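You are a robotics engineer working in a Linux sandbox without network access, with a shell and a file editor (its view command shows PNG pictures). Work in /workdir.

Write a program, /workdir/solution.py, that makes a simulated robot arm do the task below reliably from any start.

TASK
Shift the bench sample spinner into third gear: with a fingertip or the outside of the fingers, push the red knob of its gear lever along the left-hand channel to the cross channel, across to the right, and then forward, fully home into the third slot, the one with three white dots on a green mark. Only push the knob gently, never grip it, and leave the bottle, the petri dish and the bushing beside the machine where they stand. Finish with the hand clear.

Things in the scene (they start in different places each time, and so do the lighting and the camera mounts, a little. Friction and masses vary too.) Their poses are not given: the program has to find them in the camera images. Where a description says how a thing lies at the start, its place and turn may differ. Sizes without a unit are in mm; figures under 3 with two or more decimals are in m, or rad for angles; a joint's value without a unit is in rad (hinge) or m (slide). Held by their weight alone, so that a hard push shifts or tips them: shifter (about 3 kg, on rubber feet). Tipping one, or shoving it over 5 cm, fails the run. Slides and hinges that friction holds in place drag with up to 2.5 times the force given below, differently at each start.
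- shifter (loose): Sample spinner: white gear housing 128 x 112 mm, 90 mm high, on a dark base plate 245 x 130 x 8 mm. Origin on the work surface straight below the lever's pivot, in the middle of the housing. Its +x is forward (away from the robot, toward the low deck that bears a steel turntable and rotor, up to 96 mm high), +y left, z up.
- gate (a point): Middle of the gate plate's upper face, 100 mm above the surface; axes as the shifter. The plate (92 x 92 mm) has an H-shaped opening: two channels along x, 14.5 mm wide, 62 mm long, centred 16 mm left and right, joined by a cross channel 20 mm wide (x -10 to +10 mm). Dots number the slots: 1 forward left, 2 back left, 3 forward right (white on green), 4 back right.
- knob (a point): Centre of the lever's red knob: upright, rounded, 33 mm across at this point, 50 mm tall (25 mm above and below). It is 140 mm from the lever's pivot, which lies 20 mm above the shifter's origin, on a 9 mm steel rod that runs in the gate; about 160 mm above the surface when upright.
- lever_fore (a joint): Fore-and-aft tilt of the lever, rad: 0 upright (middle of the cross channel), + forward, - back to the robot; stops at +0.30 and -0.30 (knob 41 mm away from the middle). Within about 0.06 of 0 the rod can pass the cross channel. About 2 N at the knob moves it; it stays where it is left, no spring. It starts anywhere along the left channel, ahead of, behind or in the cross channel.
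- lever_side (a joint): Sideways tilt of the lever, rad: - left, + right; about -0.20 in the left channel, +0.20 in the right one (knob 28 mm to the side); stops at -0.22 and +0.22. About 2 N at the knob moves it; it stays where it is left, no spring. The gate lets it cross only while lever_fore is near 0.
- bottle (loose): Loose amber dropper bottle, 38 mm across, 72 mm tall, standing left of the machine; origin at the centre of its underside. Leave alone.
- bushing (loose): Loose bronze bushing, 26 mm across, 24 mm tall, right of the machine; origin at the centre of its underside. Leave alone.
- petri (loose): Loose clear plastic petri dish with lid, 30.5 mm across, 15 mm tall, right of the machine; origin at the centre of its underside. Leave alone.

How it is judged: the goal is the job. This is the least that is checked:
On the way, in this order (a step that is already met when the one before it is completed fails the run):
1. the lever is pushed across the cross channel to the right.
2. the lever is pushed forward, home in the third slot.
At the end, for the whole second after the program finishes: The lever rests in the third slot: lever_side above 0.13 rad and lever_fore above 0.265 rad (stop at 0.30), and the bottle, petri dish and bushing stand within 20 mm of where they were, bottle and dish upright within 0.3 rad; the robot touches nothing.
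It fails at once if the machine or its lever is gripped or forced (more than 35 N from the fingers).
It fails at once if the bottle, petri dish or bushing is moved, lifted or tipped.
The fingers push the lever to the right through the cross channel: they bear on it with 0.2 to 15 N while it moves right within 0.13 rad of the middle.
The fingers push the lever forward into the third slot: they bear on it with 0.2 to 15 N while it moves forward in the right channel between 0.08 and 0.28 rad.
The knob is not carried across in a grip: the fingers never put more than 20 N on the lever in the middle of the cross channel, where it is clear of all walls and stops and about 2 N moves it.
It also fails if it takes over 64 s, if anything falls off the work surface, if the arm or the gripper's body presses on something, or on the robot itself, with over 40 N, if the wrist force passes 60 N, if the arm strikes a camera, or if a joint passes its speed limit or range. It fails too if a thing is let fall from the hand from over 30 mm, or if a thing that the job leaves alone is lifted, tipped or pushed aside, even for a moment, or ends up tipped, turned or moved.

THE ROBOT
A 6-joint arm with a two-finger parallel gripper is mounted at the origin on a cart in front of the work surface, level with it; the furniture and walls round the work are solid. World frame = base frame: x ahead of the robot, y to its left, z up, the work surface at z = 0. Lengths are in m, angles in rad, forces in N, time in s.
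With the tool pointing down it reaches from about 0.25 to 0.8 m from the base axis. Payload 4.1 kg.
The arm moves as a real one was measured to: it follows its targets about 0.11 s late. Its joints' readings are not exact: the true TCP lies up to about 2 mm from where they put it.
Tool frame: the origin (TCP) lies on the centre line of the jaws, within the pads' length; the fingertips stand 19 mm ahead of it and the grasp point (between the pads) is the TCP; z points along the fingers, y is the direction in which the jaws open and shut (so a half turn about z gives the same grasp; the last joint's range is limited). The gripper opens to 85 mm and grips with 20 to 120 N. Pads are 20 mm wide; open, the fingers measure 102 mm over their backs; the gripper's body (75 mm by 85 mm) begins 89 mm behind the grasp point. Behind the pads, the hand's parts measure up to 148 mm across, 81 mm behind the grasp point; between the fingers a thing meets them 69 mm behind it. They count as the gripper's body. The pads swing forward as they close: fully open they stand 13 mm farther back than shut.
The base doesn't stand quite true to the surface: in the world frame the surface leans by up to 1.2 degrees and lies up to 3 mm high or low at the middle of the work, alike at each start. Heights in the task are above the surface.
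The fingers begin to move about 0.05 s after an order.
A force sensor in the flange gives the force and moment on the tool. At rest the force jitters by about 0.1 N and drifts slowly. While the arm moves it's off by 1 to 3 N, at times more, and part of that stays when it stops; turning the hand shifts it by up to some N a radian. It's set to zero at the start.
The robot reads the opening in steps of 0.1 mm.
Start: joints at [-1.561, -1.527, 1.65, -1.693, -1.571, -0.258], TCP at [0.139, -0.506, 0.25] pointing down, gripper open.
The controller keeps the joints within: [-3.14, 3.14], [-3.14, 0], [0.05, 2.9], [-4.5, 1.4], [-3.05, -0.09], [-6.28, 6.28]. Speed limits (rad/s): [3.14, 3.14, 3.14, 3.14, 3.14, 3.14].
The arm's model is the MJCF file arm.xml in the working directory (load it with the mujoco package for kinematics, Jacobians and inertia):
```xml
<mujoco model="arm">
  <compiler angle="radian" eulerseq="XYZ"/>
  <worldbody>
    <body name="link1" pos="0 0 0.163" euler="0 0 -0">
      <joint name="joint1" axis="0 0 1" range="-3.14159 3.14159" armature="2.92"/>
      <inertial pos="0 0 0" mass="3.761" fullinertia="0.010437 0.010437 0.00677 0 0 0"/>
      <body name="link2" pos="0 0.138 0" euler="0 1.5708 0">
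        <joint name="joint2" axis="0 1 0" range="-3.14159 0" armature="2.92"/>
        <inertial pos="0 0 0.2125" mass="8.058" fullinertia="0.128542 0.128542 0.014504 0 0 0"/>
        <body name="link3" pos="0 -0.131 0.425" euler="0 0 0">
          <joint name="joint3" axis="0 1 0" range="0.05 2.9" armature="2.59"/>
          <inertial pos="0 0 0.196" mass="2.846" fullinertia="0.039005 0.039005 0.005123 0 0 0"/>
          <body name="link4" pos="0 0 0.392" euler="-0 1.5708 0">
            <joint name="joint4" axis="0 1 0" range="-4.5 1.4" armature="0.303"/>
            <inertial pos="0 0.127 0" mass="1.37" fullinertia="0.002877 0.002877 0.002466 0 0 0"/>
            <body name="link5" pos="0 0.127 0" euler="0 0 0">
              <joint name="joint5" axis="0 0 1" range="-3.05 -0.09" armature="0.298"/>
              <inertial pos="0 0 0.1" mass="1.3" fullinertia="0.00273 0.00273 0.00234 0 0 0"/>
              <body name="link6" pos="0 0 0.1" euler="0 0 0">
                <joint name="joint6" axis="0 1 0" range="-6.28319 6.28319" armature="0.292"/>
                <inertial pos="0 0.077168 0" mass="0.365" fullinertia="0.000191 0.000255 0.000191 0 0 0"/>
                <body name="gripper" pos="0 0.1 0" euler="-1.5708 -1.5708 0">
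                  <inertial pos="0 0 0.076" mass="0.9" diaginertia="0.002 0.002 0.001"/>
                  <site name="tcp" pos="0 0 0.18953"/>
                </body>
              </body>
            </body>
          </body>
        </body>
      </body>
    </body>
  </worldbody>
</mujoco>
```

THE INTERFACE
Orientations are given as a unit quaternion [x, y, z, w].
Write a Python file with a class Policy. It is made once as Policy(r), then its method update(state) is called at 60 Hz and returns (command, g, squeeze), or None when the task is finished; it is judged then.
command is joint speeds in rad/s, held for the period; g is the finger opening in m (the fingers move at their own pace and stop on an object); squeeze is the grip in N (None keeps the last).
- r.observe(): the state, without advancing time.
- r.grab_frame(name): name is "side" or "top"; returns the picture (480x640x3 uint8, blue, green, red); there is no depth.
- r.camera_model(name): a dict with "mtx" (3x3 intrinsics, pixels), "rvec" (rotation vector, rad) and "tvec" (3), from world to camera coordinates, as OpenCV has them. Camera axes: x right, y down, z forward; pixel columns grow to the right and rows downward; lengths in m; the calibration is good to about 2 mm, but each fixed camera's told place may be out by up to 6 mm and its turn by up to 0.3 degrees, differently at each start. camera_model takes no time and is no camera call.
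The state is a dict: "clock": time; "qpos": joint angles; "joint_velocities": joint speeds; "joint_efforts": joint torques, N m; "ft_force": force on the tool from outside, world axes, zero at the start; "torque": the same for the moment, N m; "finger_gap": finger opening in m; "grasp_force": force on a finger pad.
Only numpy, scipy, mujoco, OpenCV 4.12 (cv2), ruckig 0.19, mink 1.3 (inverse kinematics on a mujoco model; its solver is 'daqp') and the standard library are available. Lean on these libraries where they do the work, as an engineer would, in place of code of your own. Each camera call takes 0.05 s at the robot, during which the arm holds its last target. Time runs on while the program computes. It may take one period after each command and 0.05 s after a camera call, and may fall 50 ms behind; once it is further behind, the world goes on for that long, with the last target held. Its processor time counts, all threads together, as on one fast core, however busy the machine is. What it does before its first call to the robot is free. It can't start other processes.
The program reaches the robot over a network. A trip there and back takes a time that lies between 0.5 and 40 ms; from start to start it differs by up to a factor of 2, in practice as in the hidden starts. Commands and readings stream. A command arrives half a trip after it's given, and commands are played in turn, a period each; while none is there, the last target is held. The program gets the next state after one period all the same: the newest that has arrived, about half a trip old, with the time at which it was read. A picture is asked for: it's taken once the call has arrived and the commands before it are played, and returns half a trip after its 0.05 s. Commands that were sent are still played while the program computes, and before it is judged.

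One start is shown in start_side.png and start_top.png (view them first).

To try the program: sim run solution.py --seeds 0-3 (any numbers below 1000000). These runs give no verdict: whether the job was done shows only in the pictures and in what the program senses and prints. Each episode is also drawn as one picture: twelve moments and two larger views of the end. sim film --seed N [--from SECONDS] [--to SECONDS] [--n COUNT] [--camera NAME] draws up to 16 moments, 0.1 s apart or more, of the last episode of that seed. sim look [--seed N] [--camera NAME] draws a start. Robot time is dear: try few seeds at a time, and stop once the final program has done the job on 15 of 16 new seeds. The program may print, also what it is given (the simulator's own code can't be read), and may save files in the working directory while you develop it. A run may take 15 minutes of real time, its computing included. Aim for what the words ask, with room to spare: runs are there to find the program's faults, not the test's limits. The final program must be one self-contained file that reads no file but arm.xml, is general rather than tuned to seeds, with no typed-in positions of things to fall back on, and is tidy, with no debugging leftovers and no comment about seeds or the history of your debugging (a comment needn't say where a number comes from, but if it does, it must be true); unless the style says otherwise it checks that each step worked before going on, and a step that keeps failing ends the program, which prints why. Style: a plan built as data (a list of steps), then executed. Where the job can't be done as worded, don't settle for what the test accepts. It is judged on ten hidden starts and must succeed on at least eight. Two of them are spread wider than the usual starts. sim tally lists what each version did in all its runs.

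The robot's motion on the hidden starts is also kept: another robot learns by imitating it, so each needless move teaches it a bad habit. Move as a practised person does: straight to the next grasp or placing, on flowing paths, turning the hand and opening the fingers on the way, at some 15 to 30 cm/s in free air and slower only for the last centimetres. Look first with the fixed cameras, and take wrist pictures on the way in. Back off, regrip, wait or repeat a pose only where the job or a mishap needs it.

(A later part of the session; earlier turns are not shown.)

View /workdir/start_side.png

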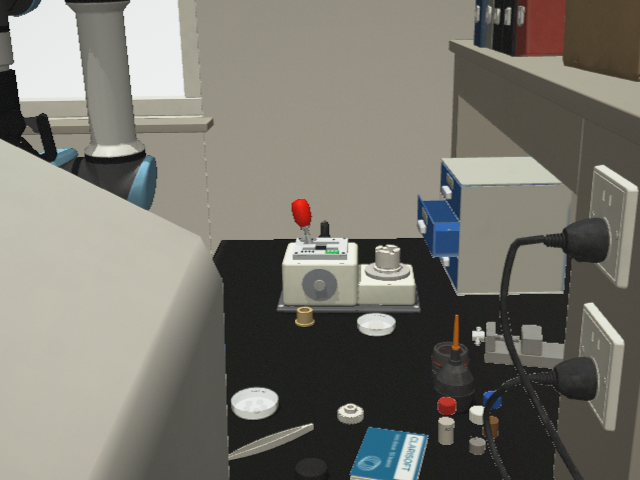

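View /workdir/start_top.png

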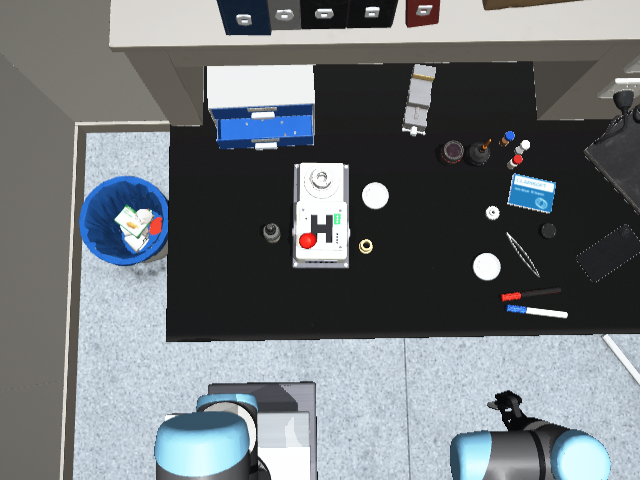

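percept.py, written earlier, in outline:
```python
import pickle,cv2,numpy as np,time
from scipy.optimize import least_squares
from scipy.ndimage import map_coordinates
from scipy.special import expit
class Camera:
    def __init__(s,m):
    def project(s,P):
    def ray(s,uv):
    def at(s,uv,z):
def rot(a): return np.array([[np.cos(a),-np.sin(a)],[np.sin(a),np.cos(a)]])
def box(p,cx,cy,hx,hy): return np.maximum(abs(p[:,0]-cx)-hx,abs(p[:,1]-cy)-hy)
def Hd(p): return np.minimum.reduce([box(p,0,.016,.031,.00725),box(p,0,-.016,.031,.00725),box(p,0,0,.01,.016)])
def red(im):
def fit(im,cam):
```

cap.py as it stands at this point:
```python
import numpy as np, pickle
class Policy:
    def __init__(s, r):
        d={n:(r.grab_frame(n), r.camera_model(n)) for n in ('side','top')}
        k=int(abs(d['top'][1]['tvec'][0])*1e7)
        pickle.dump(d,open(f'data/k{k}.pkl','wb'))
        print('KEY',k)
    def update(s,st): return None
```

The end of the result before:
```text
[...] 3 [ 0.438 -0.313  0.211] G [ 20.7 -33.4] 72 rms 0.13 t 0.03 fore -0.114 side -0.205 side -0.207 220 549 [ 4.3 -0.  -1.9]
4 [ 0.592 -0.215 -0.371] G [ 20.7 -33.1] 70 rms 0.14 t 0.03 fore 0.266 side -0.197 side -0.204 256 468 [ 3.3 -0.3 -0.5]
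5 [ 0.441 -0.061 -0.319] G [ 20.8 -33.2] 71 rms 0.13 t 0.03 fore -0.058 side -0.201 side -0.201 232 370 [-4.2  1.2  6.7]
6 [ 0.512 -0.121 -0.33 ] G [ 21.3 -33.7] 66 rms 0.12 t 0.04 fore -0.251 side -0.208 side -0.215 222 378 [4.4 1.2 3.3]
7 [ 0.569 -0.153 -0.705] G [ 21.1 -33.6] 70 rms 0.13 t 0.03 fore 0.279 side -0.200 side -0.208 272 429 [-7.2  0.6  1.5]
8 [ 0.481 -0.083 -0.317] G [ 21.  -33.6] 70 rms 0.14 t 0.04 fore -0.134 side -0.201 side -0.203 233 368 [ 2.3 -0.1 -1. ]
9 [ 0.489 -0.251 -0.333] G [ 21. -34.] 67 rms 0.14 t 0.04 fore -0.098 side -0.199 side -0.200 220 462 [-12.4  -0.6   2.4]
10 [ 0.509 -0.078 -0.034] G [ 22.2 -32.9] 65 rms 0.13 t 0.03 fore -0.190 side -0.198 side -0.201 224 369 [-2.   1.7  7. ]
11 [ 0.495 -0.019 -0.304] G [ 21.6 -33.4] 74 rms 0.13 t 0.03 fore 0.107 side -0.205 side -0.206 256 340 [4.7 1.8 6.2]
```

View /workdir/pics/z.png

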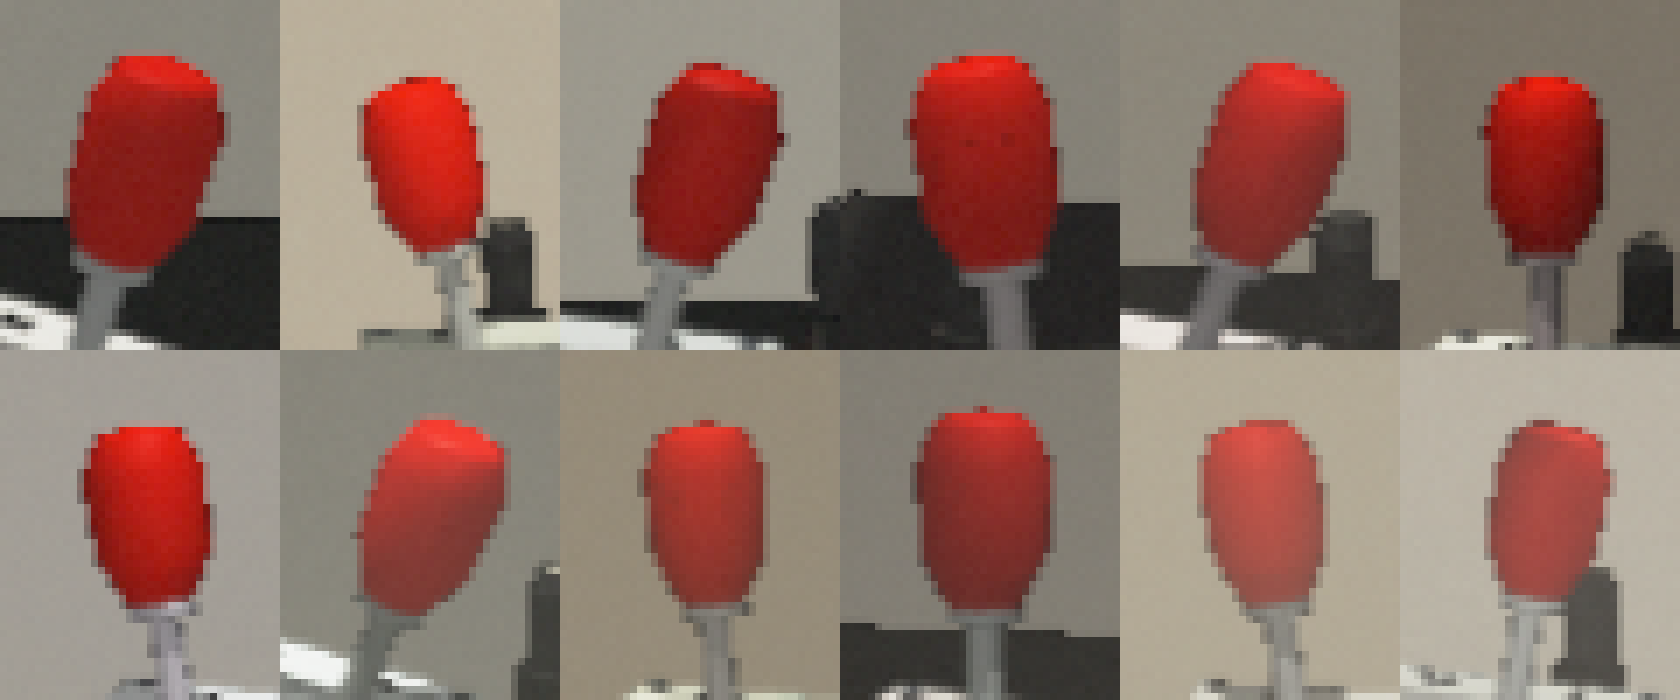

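```bash
cd /workdir; cat > geo.py <<'E'
from percept import *
import mujoco
m=mujoco.MjModel.from_xml_path('arm.xml');d=mujoco.MjData(m);d.qpos[:]=[-1.561,-1.527,1.65,-1.693,-1.571,-.258];mujoco.mj_forward(m,d);print(d.site_xpos,d.site_xmat.reshape(3,3).round(2))
D=pickle.load(open('data/s4.pkl','rb'));cv2.imwrite('pics/z.png',np.hstack([cv2.resize(D[n][0],None,fx=1.5,fy=1.5) for n in('top','side')]))
E
python geo.py
```

View /workdir/pics/z.png

```text
[[ 0.13890465 -0.50607833  0.24988618]] [[ 0.26 -0.96 -0.  ]
 [-0.96 -0.26  0.  ]
 [-0.   -0.   -1.  ]]
```

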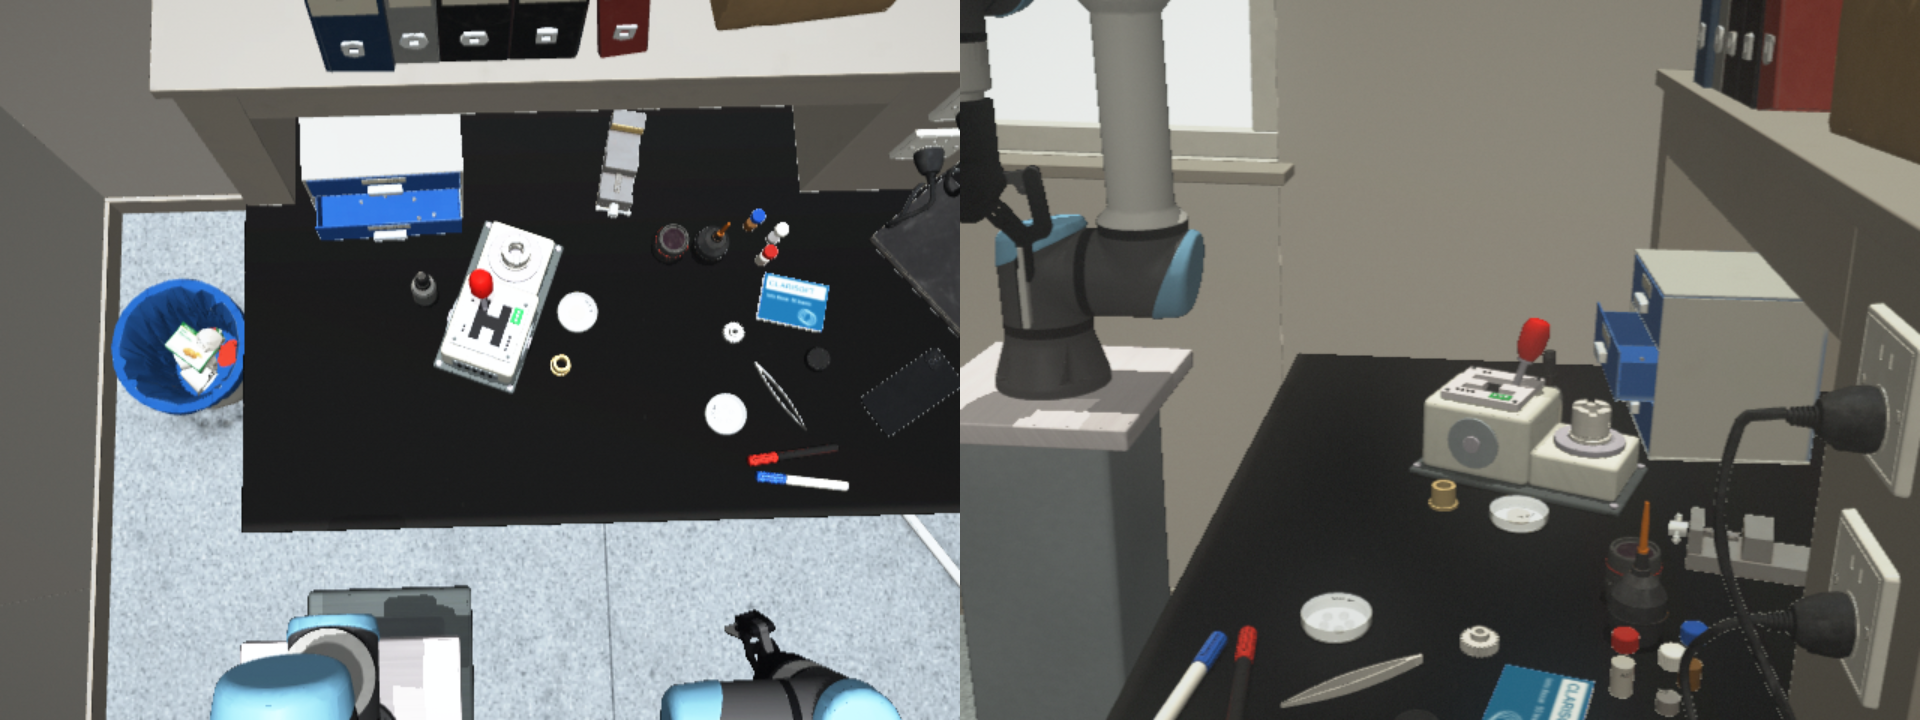

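```bash
cd /workdir; cat >> geo.py <<'E'
T=Camera(D['top'][1]);S=Camera(D['side'][1])
def tri(a,b):
    A=np.zeros((3,3));B=np.zeros(3)
    for c,uv in((T,np.array(a)/1.5),(S,(np.array(b)-[960,0])/1.5)):
        r=c.ray(uv);M=np.eye(3)-np.outer(r,r);A+=M;B+=M@c.c
    return np.linalg.solve(A,B).round(3)
print('shelf',tri((150,90),(1657,71)),'cab',tri((463,170),(1664,295)),'drawer',tri((463,222),(1616,345)))
E
python geo.py
```

```text
[[ 0.13890465 -0.50607833  0.24988618]] [[ 0.26 -0.96 -0.  ]
 [-0.96 -0.26  0.  ]
 [-0.   -0.   -1.  ]]
shelf [0.805 0.164 0.422] cab [ 0.783 -0.183  0.202] drawer [ 0.731 -0.181  0.14 ]
```

```bash
cd /workdir; cat > exp1.py <<'E'
import sys; sys.path.insert(0,'/workdir')
import numpy as np, cv2, pickle, mujoco, mink
from scipy.interpolate import BPoly
from scipy.spatial.transform import Rotation
E
sed -n '2,/^if __name__/p' percept.py | grep -v '^if __name' >> exp1.py; cat >> exp1.py <<'E'
DT=1/60
def knob(f,s): return np.array([0,0,.02])+.14*np.array([np.sin(f)*np.cos(s),-np.sin(s),np.cos(f)*np.cos(s)])
def timed(P,v0,v1,vmax,acc=.6):
    ds=np.linalg.norm(np.diff(P,axis=0),axis=1);s=np.r_[0,np.cumsum(ds)]
    T=np.gradient(P,s,axis=0);k=np.linalg.norm(np.gradient(T,s,axis=0),axis=1)
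    v=np.minimum(vmax,np.sqrt(acc/np.maximum(k,1e-6)));v[0]=v0;v[-1]=v1
    for i in range(1,len(v)): v[i]=min(v[i],np.sqrt(v[i-1]**2+2*acc*ds[i-1]))
    for i in range(len(v)-2,-1,-1): v[i]=min(v[i],np.sqrt(v[i+1]**2+2*acc*ds[i]))
    t=np.r_[0,np.cumsum(2*ds/(v[1:]+v[:-1]))];n=int(np.ceil(t[-1]/DT));tt=np.linspace(0,t[-1],n+1)[1:]
    return np.c_[[np.interp(tt,t,P[:,j]) for j in range(3)]].T
def bez(C): return BPoly(np.array(C)[:,None,:],[0,1])(np.linspace(0,1,300))
class Policy:
    def __init__(s,r):
        s.m=mujoco.MjModel.from_xml_path('arm.xml');s.cfg=mink.Configuration(s.m);s.task=mink.FrameTask('tcp','site',1,1);s.d=mujoco.MjData(s.m)
        s.r=r;s.log=[];s.pics=[];s.tag=''
        s.cams={n:r.camera_model(n) for n in('top','side')}
        s.st=r.observe();s.cfg.update(s.st['qpos']);s.gen=s.run()
    def snap(s,t): s.pics.append((t,s.st,{n:s.r.grab_frame(n) for n in s.cams}))
    def run(s):
        s.snap('start');im=s.pics[0][2];cam=Camera(s.cams['top']);sc=Camera(s.cams['side'])
        x,G,e,ga=fit(im['top'],cam)
        piv=np.r_[x[:2],.02];uv,ar=blob(im['top'],cam.project(piv+[0,0,.14]))
        r=cam.ray(uv);w=cam.c-piv;bb=r@w;K=cam.c+r*(-bb-np.sqrt(bb*bb-w@w+.141**2))
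        k=np.r_[(K-piv)[:2]@rot(x[2]),(K-piv)[2]];f0=np.arctan2(k[0],k[2])
        us,ars=blob(im['side'],sc.project(K));r=sc.ray(us);Ks=sc.c+r*(r@(K-sc.c))
        o=np.r_[x[:2],0]+(Ks-K)/2;R=Rotation.from_euler('z',x[2]).as_matrix();s.info=dict(x=x,o=o,f0=f0)
        W=lambda p:o+R@p+[0,0,.013]
        X,Y,Z=R.T;sg=-np.sign(f0);u=sg*X
        T=s.cfg.get_transform_frame_to_world('tcp','site');s.p=T.translation();Rm=T.rotation().as_matrix();y0=np.arctan2(-Rm[1,1],-Rm[0,1]);s.yaw=y0
        a=W(knob(f0,-.2))-u*.047
        P=timed(bez([s.p,s.p*.5+a*.5+Z*.06,a+Z*.1-u*.01,a+Z*.03-u*.01,a-u*.012,a]),0,.03,.28)
        s.tag='approach'
        for i,p in enumerate(P):
            t=min(1,i/len(P)*1.3);s.yaw=y0+(x[2]-y0)*t*t*(3-2*t);s.p=p;yield
        def push(b,u,tag):
            s.tag=tag;F0=None
            for i,p in enumerate(timed(np.linspace(s.p,b,100),.03,0,.03)):
                s.p=p;yield
                if i==14:F0=s.st['ft_force'].copy()
                if F0 is not None and (F0-s.st['ft_force'])@u>8:print('guard',tag);break
            s.tag=tag+'hold'
            for i in range(15):yield
            s.snap(tag)
        def arc(c,u0,u1,tag):
            s.tag=tag;b=c-u1*.047
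            for p in timed(bez([s.p,s.p-u0*.015,c-u0*.05-u1*.03,c-u1*.06-u0*.025,b-u1*.012,b]),0,.03,.15):s.p=p;yield
        c=W(knob(0,-.2));yield from push(c-u*.025,u,'p1')
        yield from arc(c,u,-Y,'a1')
        c=W(knob(0,.19));yield from push(c+Y*.026,-Y,'p2')
        yield from arc(c,-Y,X,'a2')
        c=W(knob(.3,.19));yield from push(c-X*.018,X,'p3')
        s.tag='out'
        for p in timed(bez([s.p,s.p-X*.03,s.p-X*.06+Z*.08]),0,0,.2):s.p=p;yield
        for i in range(15):yield
        s.snap('end')
    def update(s,st):
        s.st=st
        try:next(s.gen)
        except StopIteration:
            k=int(abs(s.cams['top']['tvec'][0])*1e7);print('KEY',k)
            pickle.dump(dict(log=s.log,pics=s.pics,cams=s.cams,info=s.info),open(f'data/k{k}.pkl','wb'));return None
        c,n=np.cos(s.yaw),np.sin(s.yaw);Rm=np.array([[n,-c,0],[-c,-n,0],[0,0,-1]])
        s.task.set_target(mink.SE3.from_rotation_and_translation(mink.SO3.from_matrix(Rm),s.p))
        v=mink.solve_ik(s.cfg,[s.task],DT,'daqp',damping=1e-8);s.cfg.integrate_inplace(v,DT)
        s.d.qpos[:]=st['qpos'];mujoco.mj_kinematics(s.m,s.d)
        s.log.append((s.tag,st,s.p.copy(),s.d.site_xpos[0].copy()))
        return v,0.0,20
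E
cat > ren.py <<'E'
import re,os,sys
t=open('out.txt').read();print(t)
for blk in re.split(r'(?m)^(?=seed \d+:)',t):
    a=re.match(r'seed (\d+):',blk);k=re.search(r'KEY (\d+)',blk)
    if a and k: os.rename(f'data/k{k[1]}.pkl',f'data/{sys.argv[1]}{a[1]}.pkl')
E
sim run exp1.py --seeds 1-2 > out.txt; python ren.py e
cat > plot.py <<'E'
import pickle,sys,numpy as np,cv2
def panel(t,Ys,lo,hi,tags,W=1800,H=330,step=2,title=''):
    im=np.full((H,W,3),255,np.uint8);X=lambda t_:((t_-t[0])/(t[-1]-t[0])*(W-40)+30).astype(int);Yf=lambda y:((hi-y)/(hi-lo)*H).astype(int)
    for g in np.arange(np.ceil(lo/step)*step,hi,step):
        y=int(Yf(np.array(g)));cv2.line(im,(0,y),(W,y),(220,220,220));cv2.putText(im,'%g'%g,(0,y),0,.4,(0,0,0))
    for i in range(len(t)):
        if i==0 or tags[i]!=tags[i-1]: x=int(X(t[i:i+1])[0]);cv2.line(im,(x,0),(x,H),(150,150,150));cv2.putText(im,tags[i],(x+2,12+12*(i%3)),0,.4,(0,0,0))
    for y,c in zip(Ys.T,[(0,0,255),(0,160,0),(255,0,0),(0,0,0)]): cv2.polylines(im,[np.c_[X(t),Yf(y)].astype(np.int32)],False,c,1,cv2.LINE_AA)
    cv2.putText(im,title,(W-300,H-10),0,.6,(0,0,0));im[-1]=0
    return im
if __name__=='__main__':
  out=[]
  for f in sys.argv[1:]:
    d=pickle.load(open(f'data/{f}.pkl','rb'));L=d['log'];a=d['info']['x'][2];R=np.array([[np.cos(a),-np.sin(a),0],[np.sin(a),np.cos(a),0],[0,0,1]])
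    t=np.array([l[1]['clock'] for l in L]);F=np.array([l[1]['ft_force'] for l in L])@R;tags=[l[0] for l in L]
    M=np.array([l[1]['torque'] for l in L])@R
    out.append(panel(t,F,-12,12,tags,title=f+' F %.1fs'%t[-1]));out.append(panel(t,np.c_[-M[:,1],M[:,0]]/.2,-12,12,tags,title=f+' M/0.2'))
  cv2.imwrite('pics/plot.png',np.vstack(out))
E
python plot.py e1 e2
```

View /workdir/pics/plot.png

```text
seed 1: ran (13.67 s)
  peaks (forces smoothed over 0.04 s; joint_speed as a share of its limit): {'wrist_N': 17.33, 'joint_speed': 0.27}
  printed:
    guard p3
    KEY 1710839
seed 2: ran (14.71 s)
  peaks (forces smoothed over 0.04 s; joint_speed as a share of its limit): {'wrist_N': 19.27, 'joint_speed': 0.34}
  printed:
    guard p3
    KEY 1594023
seed 1 drawn, picture: /workdir/pics/film_14_1.png
seed 2 drawn, picture: /workdir/pics/film_14_2.png
2 run
```

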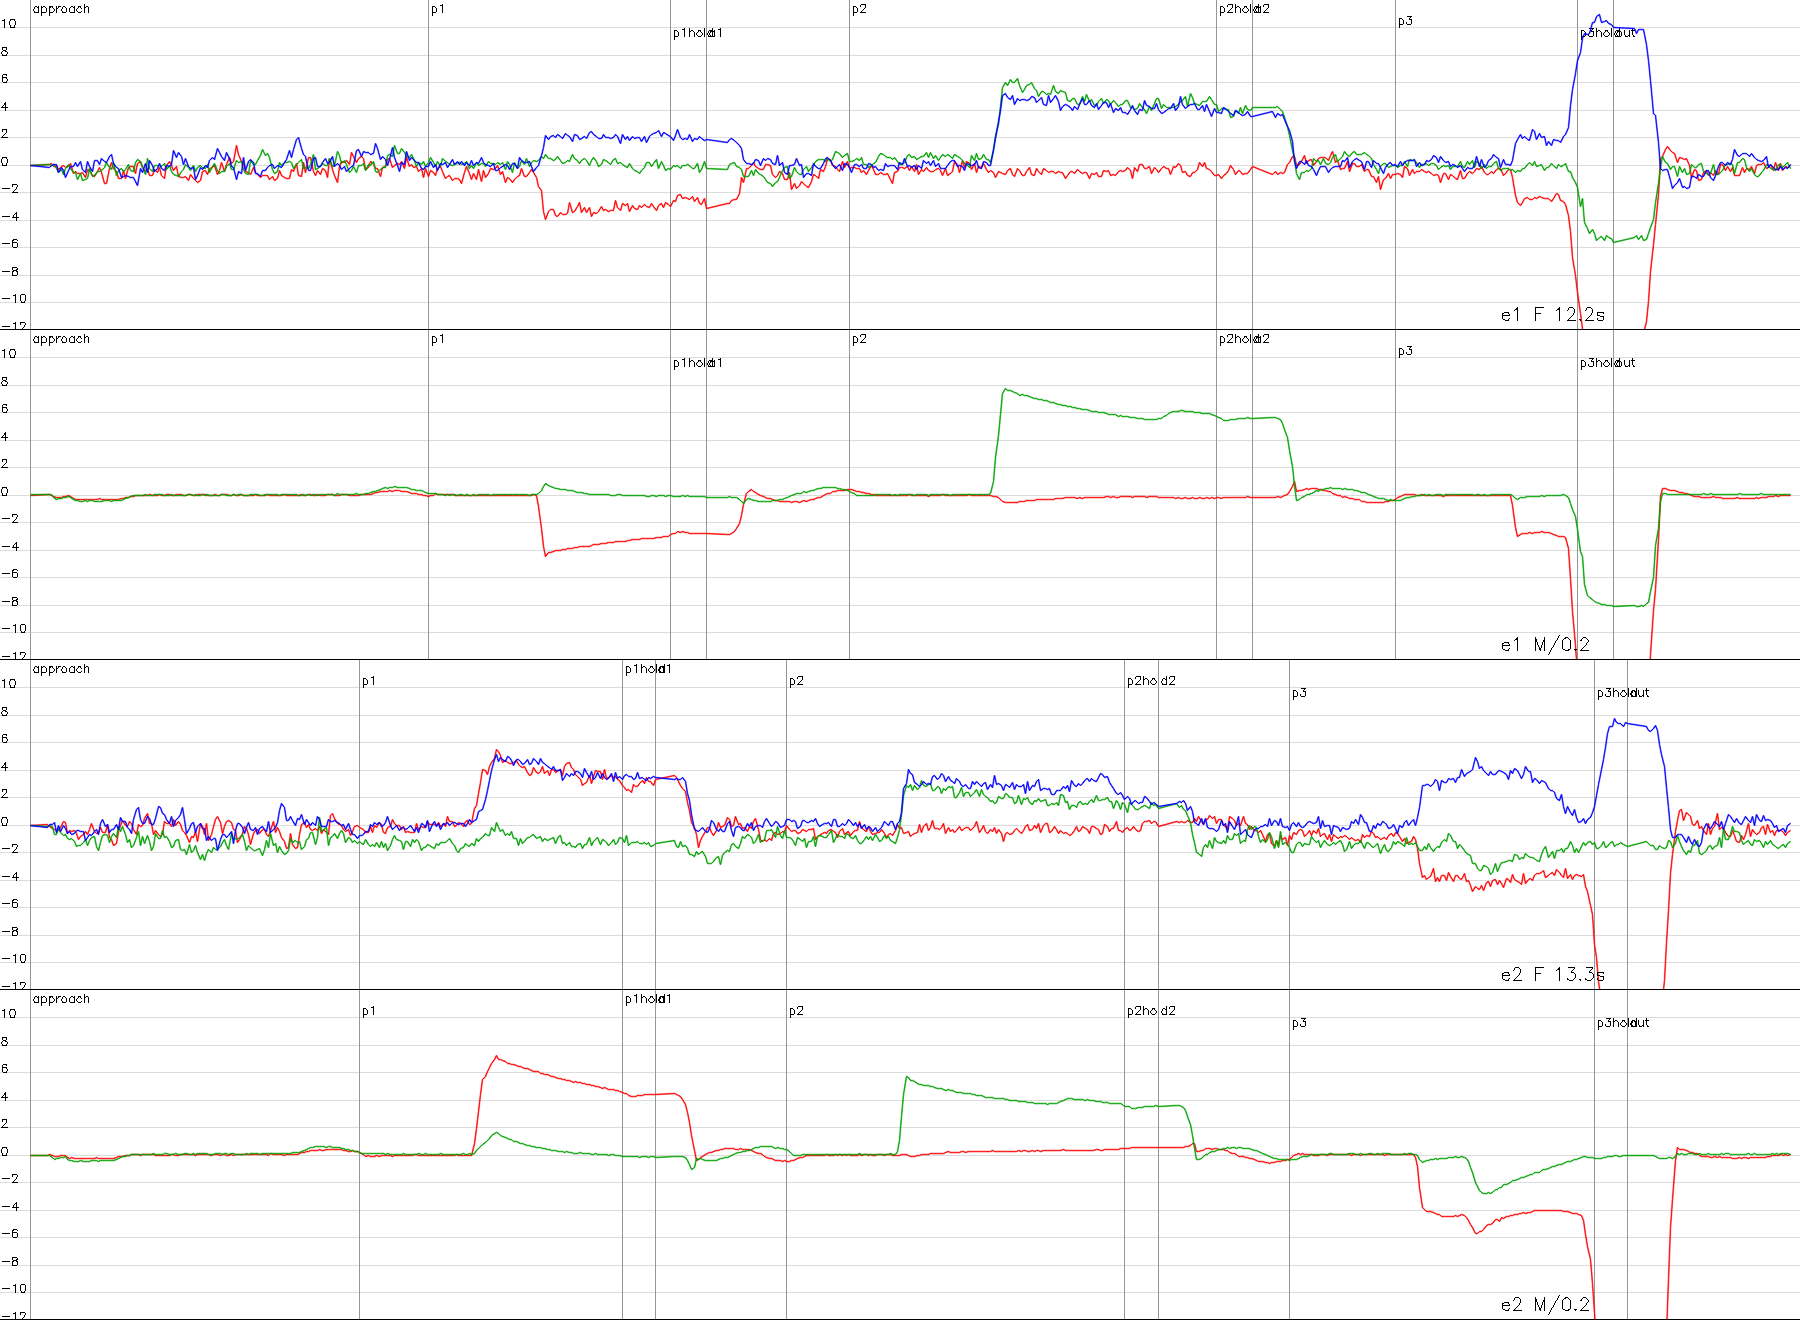

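```bash
cd /workdir; cat > shots.py <<'E'
from percept import *
import sys
rows=[]
for f in sys.argv[1:]:
    d=pickle.load(open(f'data/{f}.pkl','rb'))
    for n,(h,w) in(('side',(45,45)),('top',(45,45))):
        u,v=Camera(d['cams'][n]).project(d['info']['o']+[0,0,.17]).astype(int)
        rows.append(np.hstack([cv2.resize(p[2][n][v-h:v+h,u-w:u+w],None,fx=4,fy=4,interpolation=cv2.INTER_CUBIC) for p in d['pics']]))
W=max(r.shape[1] for r in rows)
cv2.imwrite('pics/z.png',np.vstack([np.pad(r,((0,0),(0,W-r.shape[1]),(0,0))) for r in rows]))
E
python shots.py e1 e2
```

View /workdir/pics/z.png

View /workdir/pics/film_14_2.png

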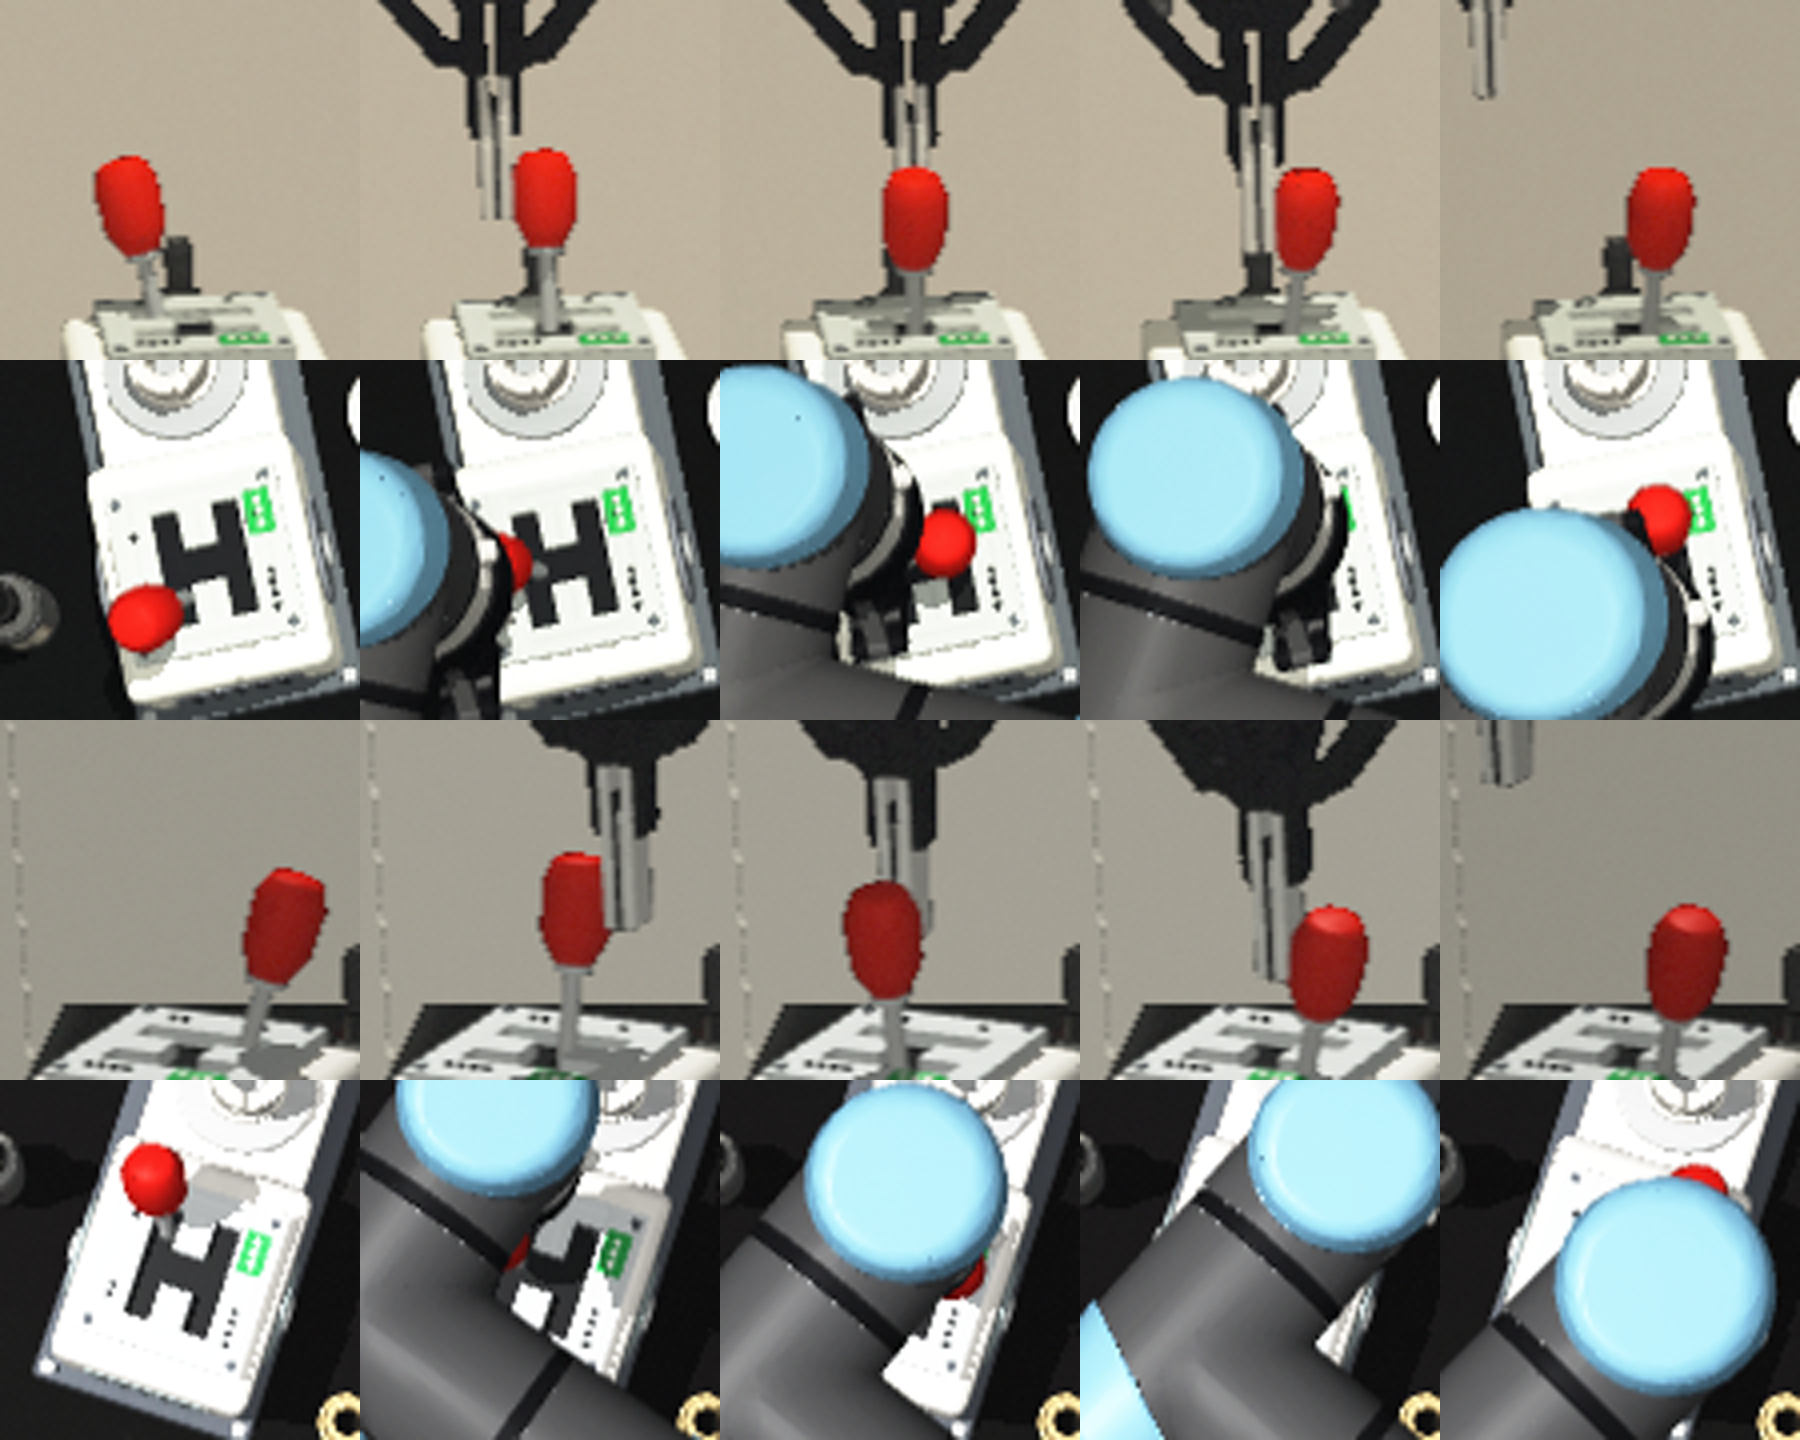

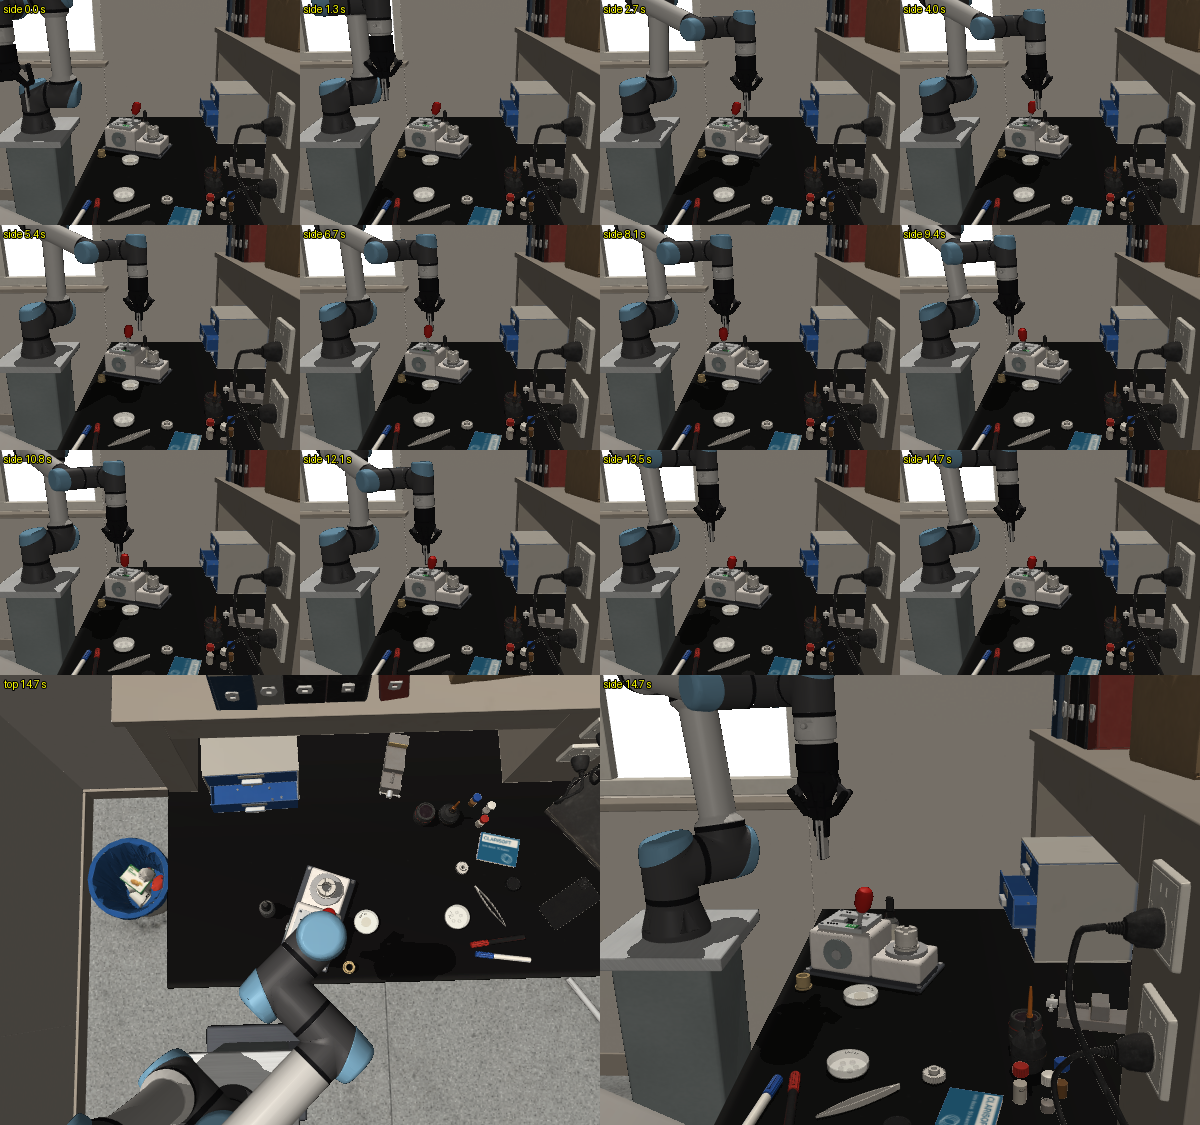

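```bash
cd /workdir; cat > ana.py <<'E'
from percept import *
import sys
np.set_printoptions(suppress=True,linewidth=150,precision=2)
for f in sys.argv[1:]:
    d=pickle.load(open(f'data/{f}.pkl','rb'));L=d['log'];a=d['info']['x'][2];R=np.array([[np.cos(a),-np.sin(a),0],[np.sin(a),np.cos(a),0],[0,0,1]])
    print(f,d['info'])
    t=np.array([l[1]['clock'] for l in L]);F=np.array([l[1]['ft_force'] for l in L])@R;tags=np.array([l[0] for l in L])
    M=np.array([l[1]['torque'] for l in L])@R;P=(np.array([l[3] for l in L])-d['info']['o'])@R*1e3;C=(np.array([l[2] for l in L])-d['info']['o'])@R*1e3
    print('dt',np.unique(np.diff(t).round(3),return_counts=True))
    G=np.c_[-M[:,1],M[:,0]]
    A=np.c_[F[:,:2]];print('arm',[(G[:,j]@F[:,j])/(F[:,j]@F[:,j]) for j in(0,1)])
    for tag in('p1','p2','p3'):
        I=np.where(tags==tag)[0][20:];i=I[np.argmax(np.linalg.norm(G[I],axis=1)>.15)]
        print(tag)
        for j in range(i-2,i+6):print('  ',P[j],C[j],F[j],G[j]/.25,M[j,2].round(3))
        j=np.where(tags==tag+'hold')[0][-1];print('  end',P[j],C[j],F[j],G[j]/.25,M[j,2].round(3))
    i=I[-1]
    for j in range(i-7,i+15):print('  ',P[j],C[j],F[j],G[j]/.25)
E
python ana.py e1 e2
```

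```text
e1 {'x': array([0.46, 0.01, 0.2 ]), 'o': array([ 0.47,  0.01, -0.  ]), 'f0': np.float64(-0.20037234414685506)}
dt (array([0.02, 0.13, 0.14]), array([700,   1,   3]))
arm [np.float64(0.2639042201266402), np.float64(0.26176243789677106)]
p1
   [-55.68  27.81 168.51] [-52.    27.81 168.71] [-0.52  0.33 -0.45] [0.   0.05] -0.005
   [-55.18  27.81 168.53] [-51.5   27.81 168.73] [-0.91  0.26 -0.18] [-0.02  0.02] -0.002
   [-54.69  27.81 168.56] [-51.    27.81 168.76] [-1.56  0.34 -0.03] [-0.68  0.09] -0.012
   [-54.22  27.81 168.58] [-50.51  27.81 168.79] [-1.83  0.6   0.69] [-1.95  0.26] -0.01
   [-53.76  27.81 168.6 ] [-50.01  27.81 168.82] [-3.36  0.45  1.29] [-2.99  0.51] -0.023
   [-53.31  27.82 168.62] [-49.52  27.81 168.84] [-3.98  0.74  2.16] [-3.57  0.68] -0.023
   [-52.83  27.82 168.66] [-49.02  27.81 168.87] [-3.36  0.48  1.84] [-3.33  0.53] -0.018
   [-52.34  27.82 168.7 ] [-48.52  27.81 168.9 ] [-3.22  0.47  2.07] [-3.33  0.47] -0.023
  end [-25.11  27.77 170.25] [-25.    27.81 170.21] [-2.47  0.24  1.81] [-2.26 -0.1 ] -0.027
p2
   [  0.    49.19 170.31] [  0.    45.5  170.31] [-0.52  0.37 -0.06] [-0.02  0.  ] -0.007
   [  0.01  48.7  170.31] [ -0.    45.   170.32] [-0.37  0.21 -0.04] [-0.04  0.11] -0.006
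   [  0.01  48.21 170.3 ] [ -0.    44.51 170.32] [-0.54  1.07  1.12] [-0.08  0.79] -0.006
   [  0.01  47.75 170.31] [ -0.    44.01 170.32] [-0.94  2.17  1.96] [-0.08  2.18] -0.01
   [  0.04  47.32 170.34] [ -0.    43.51 170.32] [-0.49  2.96  3.13] [-0.15  3.45] -0.011
   [  0.08  46.9  170.37] [ -0.    43.02 170.32] [-0.53  4.26  3.97] [-0.24  4.71] -0.01
   [  0.11  46.48 170.41] [ -0.    42.52 170.33] [-0.62  5.61  5.07] [-0.36  5.92] -0.016
   [  0.15  46.06 170.46] [ -0.    42.02 170.33] [-0.66  5.97  5.23] [-0.42  6.19] -0.012
  end [  0.16  -0.09 170.66] [  0.    -0.44 170.48] [-0.33  3.95  3.55] [-0.12  4.45] -0.014
p3
   [-26.89 -26.44 168.71] [-23.21 -26.44 168.38] [-0.35 -0.26  0.05] [-0.03  0.01] -0.012
   [-26.39 -26.44 168.67] [-22.71 -26.44 168.34] [-0.33 -0.39 -0.02] [-0.02  0.03] -0.008
   [-25.91 -26.44 168.62] [-22.22 -26.44 168.29] [-0.92 -0.33  0.36] [-0.6  -0.04] -0.013
   [-25.43 -26.45 168.57] [-21.72 -26.44 168.25] [-2.19 -0.55  1.56] [-1.91 -0.19] -0.013
   [-24.96 -26.47 168.54] [-21.23 -26.44 168.21] [-2.72 -0.38  1.86] [-2.39 -0.26] -0.018
   [-24.48 -26.49 168.51] [-20.73 -26.44 168.16] [-2.94 -0.48  2.24] [-2.3  -0.16] -0.013
   [-23.99 -26.49 168.48] [-20.23 -26.44 168.12] [-2.7  -0.27  1.95] [-2.23 -0.13] -0.012
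   [-23.5  -26.5  168.44] [-19.74 -26.44 168.08] [-2.45 -0.26  2.07] [-2.23 -0.12] -0.019
  end [-10.08 -27.27 167.45] [ -9.33 -26.44 167.16] [-13.25  -5.33  10.21] [-15.15  -6.42] -0.043
   [-16.57 -26.49 167.85] [-12.8  -26.44 167.46] [-2.12  0.03  1.77] [-2.4  -0.02]
   [-16.08 -26.49 167.8 ] [-12.3  -26.44 167.42] [-2.6  -0.08  1.61] [-2.43 -0.03]
   [-15.58 -26.49 167.76] [-11.81 -26.44 167.38] [-2.68 -0.05  2.09] [-2.42  0.01]
   [-15.09 -26.49 167.72] [-11.31 -26.44 167.33] [-2.88  0.09  2.2 ] [-2.47 -0.02]
   [-14.59 -26.49 167.67] [-10.82 -26.44 167.29] [-3.66 -0.45  2.7 ] [-3.14 -0.15]
   [-14.12 -26.51 167.63] [-10.32 -26.44 167.25] [-4.81 -0.5   4.32] [-4.85 -0.47]
   [-13.68 -26.55 167.6 ] [ -9.82 -26.44 167.2 ] [-6.73 -0.92  5.49] [-6.81 -0.87]
   [-13.25 -26.6  167.57] [ -9.33 -26.44 167.16] [-8.05 -1.26  6.66] [-8.75 -1.25]
   [-12.83 -26.66 167.54] [ -9.33 -26.44 167.16] [-9.25 -1.62  7.6 ] [-10.43  -2.02]
   [-12.42 -26.73 167.51] [ -9.33 -26.44 167.16] [-10.8  -3.    8.2] [-11.91  -3.29]
   [-12.   -26.81 167.49] [ -9.33 -26.44 167.16] [-11.92  -2.4    9.17] [-13.65  -3.56]
   [-11.61 -26.88 167.47] [ -9.33 -26.44 167.16] [-12.91  -4.19   9.6 ] [-14.26  -5.19]
   [-11.25 -26.99 167.46] [ -9.33 -26.44 167.16] [-12.6  -4.6   9.5] [-14.41  -5.85]
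   [-10.95 -27.08 167.5 ] [ -9.33 -26.44 167.16] [-12.96  -5.02   9.55] [-14.88  -5.99]
   [-10.72 -27.14 167.49] [ -9.33 -26.44 167.16] [-13.41  -4.7   10.36] [-15.23  -6.09]
   [-10.54 -27.18 167.47] [ -9.33 -26.44 167.16] [-13.7   -4.97  10.36] [-15.43  -6.2 ]
   [-10.4  -27.21 167.46] [ -9.33 -26.44 167.16] [-13.1   -5.47  10.78] [-15.46  -6.27]
   [-10.3  -27.23 167.45] [ -9.33 -26.44 167.16] [-13.29  -5.27  10.91] [-15.49  -6.31]
   [-10.23 -27.24 167.45] [ -9.33 -26.44 167.16] [-13.34  -5.19  10.36] [-15.43  -6.36]
   [-10.17 -27.25 167.45] [ -9.33 -26.44 167.16] [-13.66  -5.48  10.41] [-15.35  -6.36]
   [-10.13 -27.26 167.45] [ -9.33 -26.44 167.16] [-13.24  -5.11  10.49] [-15.25  -6.41]
   [-10.1  -27.26 167.45] [ -9.33 -26.44 167.16] [-13.27  -5.24  10.32] [-15.2   -6.42]
e2 {'x': array([ 0.43, -0.2 , -0.35]), 'o': array([ 0.43, -0.2 ,  0.  ]), 'f0': np.float64(0.2661632058468376)}
dt (array([0.02, 0.13, 0.14]), array([763,   1,   3]))
arm [np.float64(0.2786803754459409), np.float64(0.12503086353730652)]
p1
   [ 61.54  27.81 167.18] [ 57.86  27.81 167.48] [ 0.01 -1.59  0.42] [-0.03  0.06] 0.021
   [ 61.04  27.81 167.22] [ 57.37  27.81 167.52] [ 0.09 -1.32  0.2 ] [-0.02  0.04] 0.02
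   [ 60.55  27.81 167.26] [ 56.87  27.81 167.56] [ 1.17 -1.5   0.34] [0.66 0.11] 0.014
   [ 60.09  27.81 167.32] [ 56.38  27.81 167.6 ] [ 1.41 -0.96  0.4 ] [1.56 0.25] 0.022
   [ 59.65  27.81 167.39] [ 55.88  27.81 167.64] [ 2.29 -1.24  1.  ] [2.51 0.38] 0.021
   [ 59.24  27.82 167.49] [ 55.39  27.81 167.68] [ 3.09 -0.99  1.05] [3.54 0.51] 0.019
   [ 58.84  27.81 167.59] [ 54.9   27.81 167.72] [ 4.02 -0.88  1.14] [4.42 0.59] 0.017
   [ 58.42  27.81 167.7 ] [ 54.4   27.81 167.76] [ 3.95 -0.65  1.84] [4.55 0.71] 0.024
  end [ 25.51  27.72 170.68] [ 25.    27.81 170.21] [ 2.88 -1.5   3.5 ] [ 3.49 -0.11] 0.025
p2
   [  0.01  53.66 170.29] [  0.    49.97 170.3 ] [-0.39 -1.35 -0.31] [-0.02  0.05] 0.023
   [  0.    53.16 170.29] [  0.    49.48 170.3 ] [ 0.02 -0.91  0.13] [-0.02  0.2 ] 0.017
   [  0.01  52.68 170.29] [ -0.    48.98 170.3 ] [-0.22 -0.33  0.29] [-0.02  0.86] 0.02
   [  0.02  52.23 170.3 ] [  0.    48.48 170.3 ] [-0.18  0.78  0.91] [0.04 2.27] 0.024
   [  0.04  51.79 170.33] [  0.    47.99 170.31] [-0.63  2.17  2.65] [0.03 3.52] 0.021
   [  0.08  51.37 170.37] [ -0.    47.49 170.31] [-0.54  2.9   2.99] [0.03 4.54] 0.026
   [  0.12  50.94 170.43] [  0.    46.99 170.31] [-0.5   2.73  4.06] [-0.02  4.48] 0.021
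   [  0.15  50.48 170.47] [ -0.    46.49 170.31] [-0.86  2.91  3.74] [-0.07  4.35] 0.023
  end [  0.11  -0.2  170.59] [  0.    -0.44 170.48] [0.24 1.51 1.57] [0.44 2.87] 0.022
p3
   [-22.43 -26.45 168.32] [-18.75 -26.44 167.99] [-0.81 -1.43  0.37] [0.01 0.05] 0.028
   [-21.93 -26.44 168.27] [-18.25 -26.44 167.95] [-1.04 -1.26 -0.03] [-0.15  0.05] 0.019
   [-21.45 -26.44 168.23] [-17.76 -26.44 167.9 ] [-1.7  -1.58  0.53] [-0.65 -0.02] 0.017
   [-20.97 -26.47 168.19] [-17.26 -26.44 167.86] [-2.83 -1.83  1.3 ] [-1.89 -0.24] 0.016
   [-20.51 -26.49 168.16] [-16.76 -26.44 167.81] [-3.85 -1.83  2.87] [-3.04 -0.43] 0.013
   [-20.04 -26.51 168.13] [-16.27 -26.44 167.77] [-3.69 -1.59  2.84] [-3.19 -0.38] 0.013
   [-19.55 -26.53 168.11] [-15.77 -26.44 167.73] [-3.95 -1.77  2.95] [-3.26 -0.34] 0.02
   [-19.06 -26.52 168.07] [-15.28 -26.44 167.68] [-3.82 -1.36  2.96] [-3.29 -0.3 ] 0.019
  end [ 19.94 -26.5  164.02] [ 21.4  -26.44 164.45] [-18.32  -1.5    7.45] [-21.81  -0.04] 0.032
   [ 14.03 -26.49 165.04] [ 17.93 -26.44 164.75] [-3.57 -1.68  0.55] [-3.43 -0.23]
   [ 14.52 -26.48 164.98] [ 18.43 -26.44 164.71] [-3.67 -1.97  0.2 ] [-3.48 -0.18]
   [ 15.   -26.47 164.92] [ 18.92 -26.44 164.67] [-3.75 -1.53  0.29] [-3.52 -0.14]
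   [ 15.48 -26.46 164.86] [ 19.42 -26.44 164.62] [-3.57 -1.29  0.48] [-3.81 -0.1 ]
   [ 15.95 -26.46 164.79] [ 19.92 -26.44 164.58] [-4.5  -1.46  0.11] [-4.64 -0.1 ]
   [ 16.4  -26.45 164.71] [ 20.41 -26.44 164.54] [-4.83 -1.27  0.4 ] [-5.35 -0.14]
   [ 16.84 -26.45 164.64] [ 20.91 -26.44 164.49] [-5.88 -1.19  0.58] [-6.09 -0.12]
   [ 17.28 -26.45 164.56] [ 21.4  -26.44 164.45] [-6.54 -1.42  0.89] [-7.45 -0.13]
   [ 17.7  -26.45 164.48] [ 21.4  -26.44 164.45] [-8.72 -1.24  1.34] [-9.16 -0.19]
   [ 18.09 -26.45 164.39] [ 21.4  -26.44 164.45] [-9.61 -1.69  2.15] [-11.08  -0.18]
   [ 18.47 -26.45 164.3 ] [ 21.4  -26.44 164.45] [-11.36  -1.73   2.97] [-13.29  -0.22]
   [ 18.83 -26.46 164.24] [ 21.4  -26.44 164.45] [-12.94  -1.52   4.05] [-15.35  -0.18]
   [ 19.11 -26.46 164.22] [ 21.4  -26.44 164.45] [-14.38  -1.23   4.79] [-17.11  -0.13]
   [ 19.34 -26.47 164.15] [ 21.4  -26.44 164.45] [-15.66  -1.66   5.63] [-18.45  -0.13]
   [ 19.52 -26.48 164.11] [ 21.4  -26.44 164.45] [-16.78  -1.58   6.66] [-19.52  -0.07]
   [ 19.65 -26.49 164.07] [ 21.4  -26.44 164.45] [-17.7   -1.34   7.19] [-20.27  -0.07]
   [ 19.75 -26.5  164.05] [ 21.4  -26.44 164.45] [-17.64  -1.2    7.17] [-20.79  -0.06]
   [ 19.8  -26.5  164.03] [ 21.4  -26.44 164.45] [-18.05  -1.53   7.72] [-21.13  -0.03]
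   [ 19.85 -26.5  164.03] [ 21.4  -26.44 164.45] [-18.42  -1.39   7.42] [-21.4   -0.05]
   [ 19.89 -26.5  164.03] [ 21.4  -26.44 164.45] [-18.42  -1.44   7.38] [-21.54  -0.06]
   [ 19.91 -26.5  164.02] [ 21.4  -26.44 164.45] [-18.31  -1.31   7.41] [-21.65  -0.07]
   [ 19.93 -26.5  164.03] [ 21.4  -26.44 164.45] [-18.64  -1.43   7.17] [-21.73  -0.03]
```

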